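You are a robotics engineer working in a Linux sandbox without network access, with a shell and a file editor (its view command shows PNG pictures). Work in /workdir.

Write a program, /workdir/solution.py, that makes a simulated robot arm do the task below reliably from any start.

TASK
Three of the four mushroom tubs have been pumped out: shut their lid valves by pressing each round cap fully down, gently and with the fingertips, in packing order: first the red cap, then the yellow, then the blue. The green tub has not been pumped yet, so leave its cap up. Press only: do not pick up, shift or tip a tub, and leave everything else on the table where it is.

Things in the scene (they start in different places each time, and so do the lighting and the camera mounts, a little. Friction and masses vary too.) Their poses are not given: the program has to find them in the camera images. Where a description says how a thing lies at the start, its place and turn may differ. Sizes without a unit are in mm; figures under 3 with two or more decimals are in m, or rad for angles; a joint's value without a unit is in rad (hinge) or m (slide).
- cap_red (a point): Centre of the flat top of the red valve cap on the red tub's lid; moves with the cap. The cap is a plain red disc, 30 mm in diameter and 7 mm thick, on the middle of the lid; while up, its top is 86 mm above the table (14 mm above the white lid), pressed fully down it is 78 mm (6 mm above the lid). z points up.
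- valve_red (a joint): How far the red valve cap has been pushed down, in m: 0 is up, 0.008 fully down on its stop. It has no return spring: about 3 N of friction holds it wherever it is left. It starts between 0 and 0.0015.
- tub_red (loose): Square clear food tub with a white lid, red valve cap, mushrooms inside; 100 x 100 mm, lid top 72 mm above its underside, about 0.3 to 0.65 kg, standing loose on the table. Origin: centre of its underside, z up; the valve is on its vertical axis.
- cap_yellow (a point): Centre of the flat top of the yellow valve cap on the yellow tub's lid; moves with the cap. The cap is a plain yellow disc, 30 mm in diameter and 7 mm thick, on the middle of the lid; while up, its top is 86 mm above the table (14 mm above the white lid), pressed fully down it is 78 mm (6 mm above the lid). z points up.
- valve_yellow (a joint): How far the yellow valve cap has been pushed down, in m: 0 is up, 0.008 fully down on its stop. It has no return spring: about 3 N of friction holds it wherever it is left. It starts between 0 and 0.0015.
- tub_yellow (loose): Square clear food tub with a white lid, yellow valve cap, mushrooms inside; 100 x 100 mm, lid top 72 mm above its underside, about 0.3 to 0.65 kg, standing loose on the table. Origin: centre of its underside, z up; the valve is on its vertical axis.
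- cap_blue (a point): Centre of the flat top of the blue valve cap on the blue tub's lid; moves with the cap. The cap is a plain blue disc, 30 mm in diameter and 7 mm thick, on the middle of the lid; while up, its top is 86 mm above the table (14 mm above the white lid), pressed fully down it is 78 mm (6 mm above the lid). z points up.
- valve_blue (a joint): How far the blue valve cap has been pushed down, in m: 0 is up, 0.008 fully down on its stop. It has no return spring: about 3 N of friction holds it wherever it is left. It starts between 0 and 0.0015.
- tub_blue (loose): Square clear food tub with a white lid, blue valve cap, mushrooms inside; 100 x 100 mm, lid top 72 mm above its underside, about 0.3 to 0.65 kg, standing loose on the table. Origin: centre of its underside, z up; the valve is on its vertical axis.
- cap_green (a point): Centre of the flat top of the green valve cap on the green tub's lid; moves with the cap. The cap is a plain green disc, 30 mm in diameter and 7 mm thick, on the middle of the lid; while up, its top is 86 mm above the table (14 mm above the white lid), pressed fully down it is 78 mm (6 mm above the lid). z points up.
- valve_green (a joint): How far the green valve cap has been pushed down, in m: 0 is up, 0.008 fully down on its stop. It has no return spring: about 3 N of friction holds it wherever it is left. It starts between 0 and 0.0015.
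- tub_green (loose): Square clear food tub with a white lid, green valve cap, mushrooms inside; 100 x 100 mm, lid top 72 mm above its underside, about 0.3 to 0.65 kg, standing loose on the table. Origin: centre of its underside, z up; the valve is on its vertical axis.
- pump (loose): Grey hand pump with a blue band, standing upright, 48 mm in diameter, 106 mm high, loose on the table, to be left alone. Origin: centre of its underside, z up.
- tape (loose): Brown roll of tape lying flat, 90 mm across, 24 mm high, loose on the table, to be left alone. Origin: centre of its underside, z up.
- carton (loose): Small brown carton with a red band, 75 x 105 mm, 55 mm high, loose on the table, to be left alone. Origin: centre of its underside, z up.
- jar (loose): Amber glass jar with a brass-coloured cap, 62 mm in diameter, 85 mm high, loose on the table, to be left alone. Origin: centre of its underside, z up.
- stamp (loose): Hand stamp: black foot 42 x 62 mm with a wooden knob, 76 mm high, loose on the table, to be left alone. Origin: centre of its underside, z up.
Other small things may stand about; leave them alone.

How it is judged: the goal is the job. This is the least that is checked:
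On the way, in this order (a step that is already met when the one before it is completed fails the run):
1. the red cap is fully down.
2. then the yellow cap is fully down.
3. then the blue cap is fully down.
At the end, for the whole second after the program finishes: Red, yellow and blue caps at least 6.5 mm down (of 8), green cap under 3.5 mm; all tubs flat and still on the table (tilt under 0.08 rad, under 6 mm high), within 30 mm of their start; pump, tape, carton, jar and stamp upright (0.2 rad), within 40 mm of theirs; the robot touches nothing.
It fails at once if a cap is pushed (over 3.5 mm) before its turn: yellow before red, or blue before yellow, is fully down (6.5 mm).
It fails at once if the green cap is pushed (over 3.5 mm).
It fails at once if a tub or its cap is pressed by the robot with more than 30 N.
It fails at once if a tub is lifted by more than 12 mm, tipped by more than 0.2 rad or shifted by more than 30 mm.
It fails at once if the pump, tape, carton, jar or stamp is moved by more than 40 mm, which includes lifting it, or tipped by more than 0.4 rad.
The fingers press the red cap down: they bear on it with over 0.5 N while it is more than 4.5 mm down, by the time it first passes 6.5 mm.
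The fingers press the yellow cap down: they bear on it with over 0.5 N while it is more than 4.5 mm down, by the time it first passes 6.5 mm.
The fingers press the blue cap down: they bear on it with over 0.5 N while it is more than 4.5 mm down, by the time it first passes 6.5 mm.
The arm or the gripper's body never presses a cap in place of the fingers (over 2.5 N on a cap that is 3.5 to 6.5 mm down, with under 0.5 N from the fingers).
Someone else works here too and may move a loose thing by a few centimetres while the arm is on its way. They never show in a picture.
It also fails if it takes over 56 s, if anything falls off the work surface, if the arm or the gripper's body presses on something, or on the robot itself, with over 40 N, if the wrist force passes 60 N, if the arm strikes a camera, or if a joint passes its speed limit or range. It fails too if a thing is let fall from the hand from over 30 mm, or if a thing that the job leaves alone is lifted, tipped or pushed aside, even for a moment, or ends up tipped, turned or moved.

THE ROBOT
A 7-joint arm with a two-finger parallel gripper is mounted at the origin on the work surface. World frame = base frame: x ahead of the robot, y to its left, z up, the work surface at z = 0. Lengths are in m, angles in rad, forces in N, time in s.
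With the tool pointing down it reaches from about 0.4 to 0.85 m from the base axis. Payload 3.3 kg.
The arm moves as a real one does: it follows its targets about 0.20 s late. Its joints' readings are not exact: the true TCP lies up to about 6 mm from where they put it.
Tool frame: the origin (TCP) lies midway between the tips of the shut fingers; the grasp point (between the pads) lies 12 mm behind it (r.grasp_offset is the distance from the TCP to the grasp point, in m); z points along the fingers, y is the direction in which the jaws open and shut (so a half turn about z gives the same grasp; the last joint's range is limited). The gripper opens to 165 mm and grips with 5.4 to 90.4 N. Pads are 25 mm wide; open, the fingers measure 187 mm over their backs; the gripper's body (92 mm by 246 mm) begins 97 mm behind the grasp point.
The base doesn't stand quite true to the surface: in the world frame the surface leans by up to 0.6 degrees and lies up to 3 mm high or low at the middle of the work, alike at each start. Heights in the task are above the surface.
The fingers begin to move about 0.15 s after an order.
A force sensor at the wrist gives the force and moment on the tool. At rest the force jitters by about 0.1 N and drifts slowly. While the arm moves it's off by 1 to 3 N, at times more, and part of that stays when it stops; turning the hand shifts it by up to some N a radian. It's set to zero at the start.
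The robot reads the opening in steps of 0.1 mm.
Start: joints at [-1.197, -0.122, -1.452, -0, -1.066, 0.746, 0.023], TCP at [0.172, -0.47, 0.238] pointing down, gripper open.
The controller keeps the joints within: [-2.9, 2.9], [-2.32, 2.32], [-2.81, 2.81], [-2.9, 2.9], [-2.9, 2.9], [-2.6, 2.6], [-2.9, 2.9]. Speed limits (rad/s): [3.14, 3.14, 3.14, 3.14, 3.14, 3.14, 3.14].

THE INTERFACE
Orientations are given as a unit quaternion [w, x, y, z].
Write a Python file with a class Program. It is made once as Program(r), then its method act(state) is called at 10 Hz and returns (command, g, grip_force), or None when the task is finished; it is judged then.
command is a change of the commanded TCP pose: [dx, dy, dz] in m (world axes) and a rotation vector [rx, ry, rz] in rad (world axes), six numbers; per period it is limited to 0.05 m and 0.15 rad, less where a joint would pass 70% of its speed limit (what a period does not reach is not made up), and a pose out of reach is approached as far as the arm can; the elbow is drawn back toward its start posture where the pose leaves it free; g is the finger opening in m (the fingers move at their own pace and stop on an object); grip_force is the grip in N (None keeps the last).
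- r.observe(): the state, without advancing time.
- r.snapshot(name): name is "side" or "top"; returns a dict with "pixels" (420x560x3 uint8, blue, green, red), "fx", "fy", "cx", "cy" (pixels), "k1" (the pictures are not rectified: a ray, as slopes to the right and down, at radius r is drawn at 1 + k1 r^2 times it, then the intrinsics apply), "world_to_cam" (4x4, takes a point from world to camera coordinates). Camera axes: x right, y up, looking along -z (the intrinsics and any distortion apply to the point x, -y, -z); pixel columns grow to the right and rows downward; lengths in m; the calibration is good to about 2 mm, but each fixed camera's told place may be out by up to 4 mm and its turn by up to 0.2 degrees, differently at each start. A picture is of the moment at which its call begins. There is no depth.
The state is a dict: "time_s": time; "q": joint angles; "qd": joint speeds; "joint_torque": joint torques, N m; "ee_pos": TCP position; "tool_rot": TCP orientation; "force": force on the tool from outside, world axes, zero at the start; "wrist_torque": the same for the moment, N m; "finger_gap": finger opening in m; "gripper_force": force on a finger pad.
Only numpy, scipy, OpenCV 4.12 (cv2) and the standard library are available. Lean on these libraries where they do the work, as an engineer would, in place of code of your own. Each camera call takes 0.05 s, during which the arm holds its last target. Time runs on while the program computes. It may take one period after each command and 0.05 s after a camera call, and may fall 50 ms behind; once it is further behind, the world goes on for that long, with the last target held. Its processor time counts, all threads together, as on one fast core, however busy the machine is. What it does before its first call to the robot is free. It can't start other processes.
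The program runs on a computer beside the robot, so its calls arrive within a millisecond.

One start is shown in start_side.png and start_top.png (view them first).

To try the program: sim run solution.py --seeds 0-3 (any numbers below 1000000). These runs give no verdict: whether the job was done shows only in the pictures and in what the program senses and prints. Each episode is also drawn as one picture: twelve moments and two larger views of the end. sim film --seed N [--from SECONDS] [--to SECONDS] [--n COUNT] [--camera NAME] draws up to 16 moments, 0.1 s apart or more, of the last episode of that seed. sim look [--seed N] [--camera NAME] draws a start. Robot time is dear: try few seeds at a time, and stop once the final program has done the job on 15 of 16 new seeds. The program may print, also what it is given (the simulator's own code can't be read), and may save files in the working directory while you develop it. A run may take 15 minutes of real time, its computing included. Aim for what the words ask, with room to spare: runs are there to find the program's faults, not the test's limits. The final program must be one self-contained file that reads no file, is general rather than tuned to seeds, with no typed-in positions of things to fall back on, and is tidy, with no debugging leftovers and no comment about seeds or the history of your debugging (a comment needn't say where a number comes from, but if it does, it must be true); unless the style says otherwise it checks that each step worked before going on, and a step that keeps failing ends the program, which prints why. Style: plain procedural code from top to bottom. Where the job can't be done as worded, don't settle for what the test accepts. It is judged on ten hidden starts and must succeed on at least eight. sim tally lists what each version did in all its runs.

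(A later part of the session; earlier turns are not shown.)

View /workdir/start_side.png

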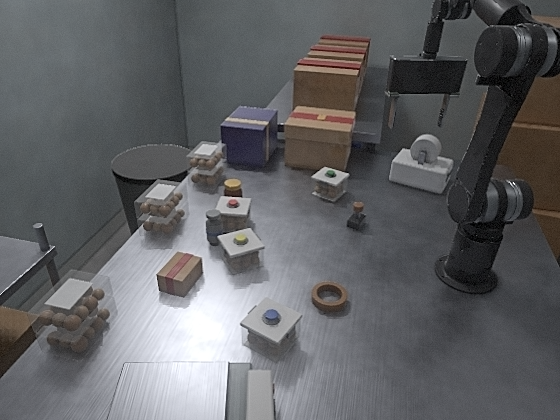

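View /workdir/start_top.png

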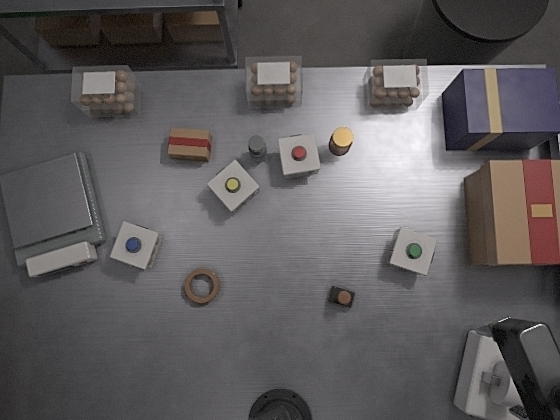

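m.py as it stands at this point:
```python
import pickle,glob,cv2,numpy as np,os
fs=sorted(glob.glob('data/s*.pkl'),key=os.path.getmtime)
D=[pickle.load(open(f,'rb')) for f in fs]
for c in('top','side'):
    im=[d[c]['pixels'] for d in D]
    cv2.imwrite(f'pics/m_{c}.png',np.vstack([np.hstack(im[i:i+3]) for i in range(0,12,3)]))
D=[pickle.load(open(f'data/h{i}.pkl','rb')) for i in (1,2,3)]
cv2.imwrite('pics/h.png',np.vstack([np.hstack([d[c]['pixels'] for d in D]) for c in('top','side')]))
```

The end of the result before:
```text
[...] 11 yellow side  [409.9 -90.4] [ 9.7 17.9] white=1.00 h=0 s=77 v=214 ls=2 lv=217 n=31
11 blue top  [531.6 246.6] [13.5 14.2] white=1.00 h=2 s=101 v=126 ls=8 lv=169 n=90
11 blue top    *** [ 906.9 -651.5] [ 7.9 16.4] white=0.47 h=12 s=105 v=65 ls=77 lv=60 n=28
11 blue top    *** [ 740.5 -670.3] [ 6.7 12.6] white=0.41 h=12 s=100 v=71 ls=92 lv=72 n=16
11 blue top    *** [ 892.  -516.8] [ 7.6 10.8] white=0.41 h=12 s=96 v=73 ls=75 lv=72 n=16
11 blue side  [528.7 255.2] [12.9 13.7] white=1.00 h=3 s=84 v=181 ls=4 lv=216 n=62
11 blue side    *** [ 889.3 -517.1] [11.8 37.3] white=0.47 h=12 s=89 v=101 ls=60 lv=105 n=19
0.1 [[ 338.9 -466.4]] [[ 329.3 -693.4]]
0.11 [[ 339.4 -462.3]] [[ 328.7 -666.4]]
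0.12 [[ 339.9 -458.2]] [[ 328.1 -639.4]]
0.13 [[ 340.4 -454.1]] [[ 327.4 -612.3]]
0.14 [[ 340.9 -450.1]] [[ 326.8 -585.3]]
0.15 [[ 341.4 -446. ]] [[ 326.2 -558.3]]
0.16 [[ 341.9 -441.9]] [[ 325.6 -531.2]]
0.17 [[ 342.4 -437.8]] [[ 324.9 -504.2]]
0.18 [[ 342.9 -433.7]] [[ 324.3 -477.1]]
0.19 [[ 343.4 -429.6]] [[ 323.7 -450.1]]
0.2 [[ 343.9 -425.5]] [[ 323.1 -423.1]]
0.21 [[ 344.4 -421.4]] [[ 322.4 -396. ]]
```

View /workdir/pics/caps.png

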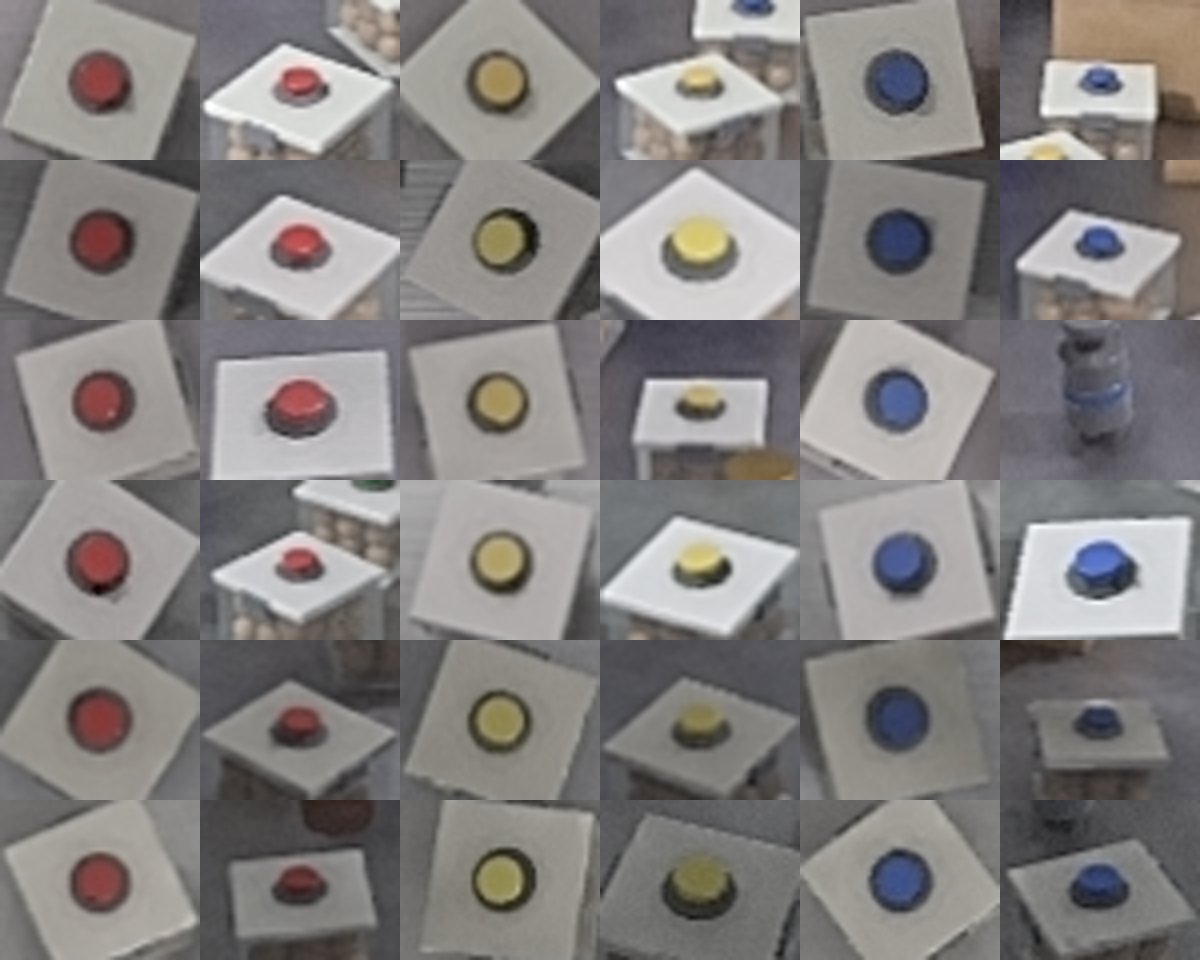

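```bash
cd /workdir; cat > solution.py <<'E'
"""Shut the red, yellow and blue lid valves, in that order, with the shut fingertips.

Each cap is found with both cameras, checked again from just above it, and pressed
slowly until the wrist feels it slide and then meet its stop. The steps are generators
that yield one command per control period.
"""
import itertools

import cv2
import numpy as np
from scipy.optimize import least_squares
from scipy.spatial.transform import Rotation

ORDER = ("red", "yellow", "blue")
HUES = {"red": (0, 7), "yellow": (26, 11), "blue": (113, 10)}  # OpenCV hue: middle, half width

# The scene, in m.
CAP_RADIUS = 0.015
CAP_UP_Z = 0.086
CAP_DOWN_Z = 0.078
CAP_SEEN_Z = 0.083      # the cameras see the cap's rim as well as its top
LID_Z = 0.072
LID_RING = 0.038        # a circle of this radius round the cap lies on the white lid
HEIGHT_DOUBT = 0.014    # the table's lean and offset plus the arm's own error
MOVED = 0.008           # a cap seen this far from where it was has been moved

# Motion, in m, rad and s.
PERIOD = 0.1
TRAVEL_Z = 0.24
CHECK_Z = 0.13          # the side camera still sees the cap under the fingers
TRAVEL_SPEED = 0.35
ASIDE_ANGLE = 0.6
ASIDE_RADIUS = 0.5
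# Fingers down, the gripper's long body along x: clear of the tall boxes at the right.
TOOL_DOWN = Rotation.from_matrix([[0, 1, 0], [1, 0, 0], [0, 0, -1]])

# Pressing, in m, s and N.
GRIP = 20.0
PRESS_SPEED = 0.005
TOUCH_FORCE = 1.3
STOP_FORCE = 8.0
LEAST_SLIDE = 0.0045
TRIES = 4


class Failure(Exception):
    """A step did not work and the job cannot go on."""


# ---------------------------------------------------------------- seeing

def camera_model(shot):
    """The intrinsics, distortion, rotation and translation of a picture, as OpenCV has them."""
    matrix = np.array([[shot["fx"], 0, shot["cx"]], [0, shot["fy"], shot["cy"]], [0, 0, 1]])
    pose = np.diag([1.0, -1.0, -1.0]) @ np.asarray(shot["world_to_cam"])[:3]
    return matrix, np.array([shot["k1"], 0, 0, 0]), pose[:, :3].copy(), pose[:, 3].copy()


def to_pixels(shot, points):
    """Where world points are drawn in a picture."""
    matrix, distortion, turn, shift = camera_model(shot)
    points = np.reshape(points, (-1, 3))
    return cv2.projectPoints(points, cv2.Rodrigues(turn)[0], shift, matrix, distortion)[0][:, 0]


def to_cap_plane(shot, pixels):
    """The world x, y at which the rays through pixels pass the height of the caps."""
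    matrix, distortion, turn, shift = camera_model(shot)
    pixels = np.asarray(pixels, float).reshape(-1, 1, 2)
    slopes = cv2.undistortPoints(pixels, matrix, distortion)[:, 0]
    rays = np.c_[slopes, np.ones(len(slopes))] @ turn
    eye = -turn.T @ shift
    return (eye + rays * (CAP_SEEN_Z - eye[2]) / rays[:, 2:])[:, :2]


def cap_pixels(shot, colour):
    """The centres of the cap-sized patches of a colour that have a white lid round them."""
    image = cv2.GaussianBlur(shot["pixels"], (0, 0), 0.7)
    hue, saturation, value = cv2.split(cv2.cvtColor(image, cv2.COLOR_BGR2HSV).astype(np.int32))
    chroma = saturation * value / 255
    middle, half_width = HUES[colour]
    mask = (np.abs((hue - middle + 90) % 180 - 90) <= half_width) & (saturation > 55) & (chroma > 12)
    _, labels, stats, _ = cv2.connectedComponentsWithStats(mask.astype(np.uint8))
    angles = np.linspace(0, 2 * np.pi, 32, endpoint=False)
    ring = LID_RING * np.c_[np.cos(angles), np.sin(angles), np.zeros_like(angles)]

    centres = []
    for label, (left, top, width, height, area) in enumerate(stats):
        if not 10 <= area <= 300:
            continue
        rows, columns = np.nonzero(labels[top:top + height, left:left + width] == label)
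        rows, columns = rows + top, columns + left
        strong = chroma[rows, columns] > 0.5 * np.percentile(chroma[rows, columns], 90)
        if strong.sum() < 8:
            continue
        patch = np.c_[columns, rows][strong]
        points = to_cap_plane(shot, patch)
        narrow, wide = 2 * np.sqrt(np.abs(np.linalg.eigvalsh(np.cov(points.T)))) / CAP_RADIUS
        if not (0.55 < narrow < 1.2 and wide < 1.8):
            continue
        lid = np.rint(to_pixels(shot, ring + np.r_[points.mean(axis=0), LID_Z]))
        u, v = np.clip(lid, 0, [mask.shape[1] - 1, mask.shape[0] - 1]).astype(int).T
        white = (saturation[v, u] < 55) & (value[v, u] > 0.65 * np.median(value[rows, columns]))
        if white.mean() > 0.7:
            centres.append(patch.mean(axis=0))
    return centres


def find_cap(top, side, colour):
    """The cap's x, y from both cameras and from the side one alone; None unless they agree."""
    def misfit(point, in_top, in_side):
        """Errors in pixels; 4 mm off the expected height counts as one pixel."""
        return np.r_[to_pixels(top, point)[0] - in_top, to_pixels(side, point)[0] - in_side,
                     (point[2] - CAP_SEEN_Z) / 0.004]

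    best, least_misfit = None, 7.0
    for in_top, in_side in itertools.product(cap_pixels(top, colour), cap_pixels(side, colour)):
        guess = np.r_[to_cap_plane(top, in_top)[0], CAP_SEEN_Z]
        fit = least_squares(misfit, guess, args=(in_top, in_side), method="lm")
        if np.linalg.norm(fit.fun) < least_misfit:
            least_misfit = np.linalg.norm(fit.fun)
            best = {"xy": fit.x[:2], "side_xy": to_cap_plane(side, in_side)[0]}
    return best


def find_caps(r, colours):
    """Take a picture with each camera and find the caps of these colours."""
    top, side = r.snapshot("top"), r.snapshot("side")
    return {colour: find_cap(top, side, colour) for colour in colours}


def still_there(r, colour, cap):
    """Whether the side camera sees the cap where it saw it before."""
    side = r.snapshot("side")
    return any(np.linalg.norm(to_cap_plane(side, pixel)[0] - cap["side_xy"]) < MOVED
               for pixel in cap_pixels(side, colour))


# ---------------------------------------------------------------- moving

def command(shift=(0, 0, 0), turn=(0, 0, 0)):
    """One period's command, always with the fingers shut."""
    return np.r_[shift, turn].astype(float), 0.0, GRIP


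def wait(seconds):
    for _ in range(round(seconds / PERIOD)):
        yield command()


def move_to(r, xy, z):
    """Take the fingertips to a point, pointing down, on an arc round the base."""
    goal = np.r_[xy, z]
    for _ in range(TRIES):
        state = r.observe()
        here = np.asarray(state["ee_pos"])
        turn = (TOOL_DOWN * Rotation.from_quat(np.roll(state["tool_rot"], -1)).inv()).as_rotvec()
        start, end = (np.array([np.hypot(*p[:2]), np.arctan2(p[1], p[0]), p[2]]) for p in (here, goal))
        steps = round((0.4 + np.linalg.norm(goal - here) / TRAVEL_SPEED) / PERIOD)
        shares = (1 - np.cos(np.linspace(0, np.pi, steps + 1))) / 2
        radius, bearing, height = (start + np.outer(shares, end - start)).T
        path = np.c_[radius * np.cos(bearing), radius * np.sin(bearing), height]
        for shift, share in zip(np.diff(path, axis=0), np.diff(shares)):
            yield command(shift, share * turn)
        yield from wait(0.4)
        if np.linalg.norm(r.observe()["ee_pos"] - goal) < 0.003:
            return
    raise Failure(f"the arm does not reach {np.round(goal, 3)}")


def move_vertically(r, z):
    yield from move_to(r, r.observe()["ee_pos"][:2], z)


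def stand_aside(r):
    """Swing the raised arm to its right, so that both cameras see what was under it."""
    x, y, _ = r.observe()["ee_pos"]
    bearing = np.arctan2(y, x) - ASIDE_ANGLE
    yield from move_to(r, ASIDE_RADIUS * np.array([np.cos(bearing), np.sin(bearing)]), TRAVEL_Z)


# ---------------------------------------------------------------- pressing

def press(r):
    """Creep down to a firm stop. Returns how far the thing gave way first; 0 without a stop."""
    at_rest = []
    for _ in range(3):
        at_rest.append(r.observe()["force"][2])
        yield command()
    touched_z = None
    stroke = CAP_UP_Z - CAP_DOWN_Z + 2 * HEIGHT_DOUBT
    for _ in range(round(stroke / (PRESS_SPEED * PERIOD)) + 5):
        state = r.observe()
        z, load = state["ee_pos"][2], state["force"][2] - np.mean(at_rest)
        if load < TOUCH_FORCE:
            touched_z = None
        elif touched_z is None:
            touched_z = z
        if load > STOP_FORCE:
            return touched_z - z
        yield command((0, 0, -PRESS_SPEED * PERIOD))
    return 0.0


def shut_valve(r, colour, cap):
    """Press one cap home, finding it anew if it has been moved or the press felt wrong."""
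    for _ in range(TRIES):
        if cap is None:
            trouble = "the cameras do not find it"
            yield from wait(0.3)
        else:
            yield from move_to(r, cap["xy"], TRAVEL_Z)
            yield from move_to(r, cap["xy"], CHECK_Z)
            slide, trouble = 0.0, "it is no longer where it was seen"
            if still_there(r, colour, cap):
                yield from move_to(r, cap["xy"], CAP_UP_Z + HEIGHT_DOUBT)
                slide = yield from press(r)
                trouble = "it was not felt sliding down to its stop"
            yield from move_vertically(r, TRAVEL_Z)
            if slide > LEAST_SLIDE:
                print(f"{colour} cap: pressed {1000 * slide:.1f} mm down to its stop")
                return
            yield from stand_aside(r)
        print(f"{colour} cap: {trouble}")
        cap = find_caps(r, [colour])[colour]
    raise Failure(f"{colour} cap not shut after {TRIES} tries: {trouble}")


def job(r):
    try:
        caps = find_caps(r, ORDER)
        for colour in ORDER:
            yield from shut_valve(r, colour, caps[colour])
        print("Done: the red, yellow and blue valves are shut.")
    except Failure as failure:
        print(f"Stopped: {failure}")


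class Program:
    def __init__(self, r):
        self.steps = job(r)

    def act(self, state):
        return next(self.steps, None)
E
cat > tail.txt <<'E'

import pickle as _pk
_P=Program
class _R:
    def __init__(s,r): s.r=r; s.shots=[]
    def observe(s): return s.r.observe()
    def snapshot(s,n):
        st=s.r.observe(); d=s.r.snapshot(n); s.shots.append((n,st,d)); return d
_st=still_there
def still_there(r,colour,cap):
    ok=_st(r,colour,cap); side=r.shots[-1][2]
    print('  check',colour,round(r.observe()['time_s'],1),np.round(cap['xy'],3),[np.round(1e3*(to_cap_plane(side,p)[0]-cap['side_xy']),1) for p in cap_pixels(side,colour)])
    return ok
_pr=press
def press(r):
    v=yield from _pr(r)
    r.snapshot('side')
    return v
class Program:
    def __init__(s,r): s.r=_R(r); s.p=_P(s.r); s.log=[]
    def act(s,st):
        c=s.p.act(st); s.log.append((st,c))
        if c is None:
            s.r.snapshot('side')
            k=int(s.r.shots[0][2]['pixels'].sum()); print('log',k)
            _pk.dump((s.log,s.r.shots),open(f'/workdir/data/r{k}.pkl','wb'))
        return c
E
cat > t2.py <<'E'
import pickle,glob,os,time
from solution import *
for n,f in enumerate(sorted(glob.glob('data/s*.pkl'),key=os.path.getmtime)):
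    d=pickle.load(open(f,'rb')); t=time.process_time()
    c=[find_cap(d['top'],d['side'],k) for k in ORDER]; t=time.process_time()-t
    print(n,round(t,3),[(len(cap_pixels(d['top'],k)),len(cap_pixels(d['side'],k)),np.round(1e3*(x['xy']-to_cap_plane(d['top'],cap_pixels(d['top'],k)[0])[0]),1)) for k,x in zip(ORDER,c)])
E
python3 t2.py; cat solution.py tail.txt > dbg.py; sim run dbg.py --seeds 0-1
```

```text
0 0.06 [(1, 1, array([-0. ,  0.1])), (1, 1, array([-0.5, -0.1])), (1, 2, array([-0.5, -0.2]))]
1 0.061 [(1, 1, array([ 0.1, -0.2])), (1, 1, array([ 0.4, -0.1])), (1, 3, array([ 0.6, -0.7]))]
2 0.055 [(1, 1, array([0.9, 1. ])), (1, 1, array([1.2, 0.9])), (1, 2, array([1.7, 0.3]))]
3 0.054 [(1, 1, array([-2.5,  0.4])), (1, 1, array([-3.7, -0.7])), (1, 2, array([-1.5,  0.1]))]
4 0.055 [(1, 2, array([1.8, 2.2])), (1, 1, array([2.6, 0.9])), (1, 2, array([ 2.6, -0.2]))]
5 0.049 [(1, 1, array([1.2, 0.1])), (1, 1, array([0.6, 0.5])), (1, 2, array([0. , 0.2]))]
6 0.055 [(2, 1, array([-280.3,  114.4])), (1, 1, array([1.1, 0.6])), (1, 2, array([0.5, 0.2]))]
7 0.056 [(1, 1, array([1.8, 0.3])), (1, 1, array([2.3, 1.1])), (1, 2, array([2.4, 1.1]))]
8 0.072 [(1, 1, array([-1.9,  2.1])), (1, 1, array([-0.9,  1.2])), (2, 2, array([-198.2,   94.8]))]
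9 0.068 [(1, 1, array([-1.2, -0.6])), (1, 1, array([-1.6, -0.6])), (1, 1, array([-0.8, -0.1]))]
10 0.067 [(1, 1, array([3.7, 0.9])), (1, 1, array([ 4.5, -0.6])), (1, 2, array([3.4, 0.3]))]
11 0.077 [(2, 1, array([-172.3,  230.2])), (1, 1, array([-0.3,  0.7])), (1, 2, array([-0.5,  1.9]))]
seed 0: ran (39.45 s)
  peaks (forces smoothed over 0.04 s; joint_speed as a share of its limit): {'wrist_N': 9.65, 'joint_speed': 0.36}
  printed:
      check red 4.8 [0.56  0.133] [array([ 0.2, -0.1])]
    red cap: pressed 8.1 mm down to its stop
      check yellow 16.6 [0.482 0.371] [array([-0. , -0.1])]
    yellow cap: pressed 8.8 mm down to its stop
      check blue 28.9 [ 0.569 -0.173] [array([-0.3,  0.2]), array([169.5, 246.7])]
    blue cap: pressed 7.9 mm down to its stop
    Done: the red, yellow and blue valves are shut.
    log 65878609
seed 1: ran (37.25 s)
  peaks (forces smoothed over 0.04 s; joint_speed as a share of its limit): {'wrist_N': 9.52, 'joint_speed': 0.33}
  printed:
      check red 5.2 [0.645 0.205] [array([ 0.1, -0.4])]
    red cap: pressed 8.2 mm down to its stop
      check yellow 17.2 [ 0.471 -0.064] [array([-0.1,  0.4])]
    yellow cap: pressed 8.0 mm down to its stop
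      check blue 27.9 [0.448 0.158] [array([264. , -89.9]), array([-0.3, -0.2])]
    blue cap: pressed 8.9 mm down to its stop
    Done: the red, yellow and blue valves are shut.
    log 81273135
seed 0 drawn, picture: /workdir/pics/film_15_0.png
seed 1 drawn, picture: /workdir/pics/film_15_1.png
2 run
```

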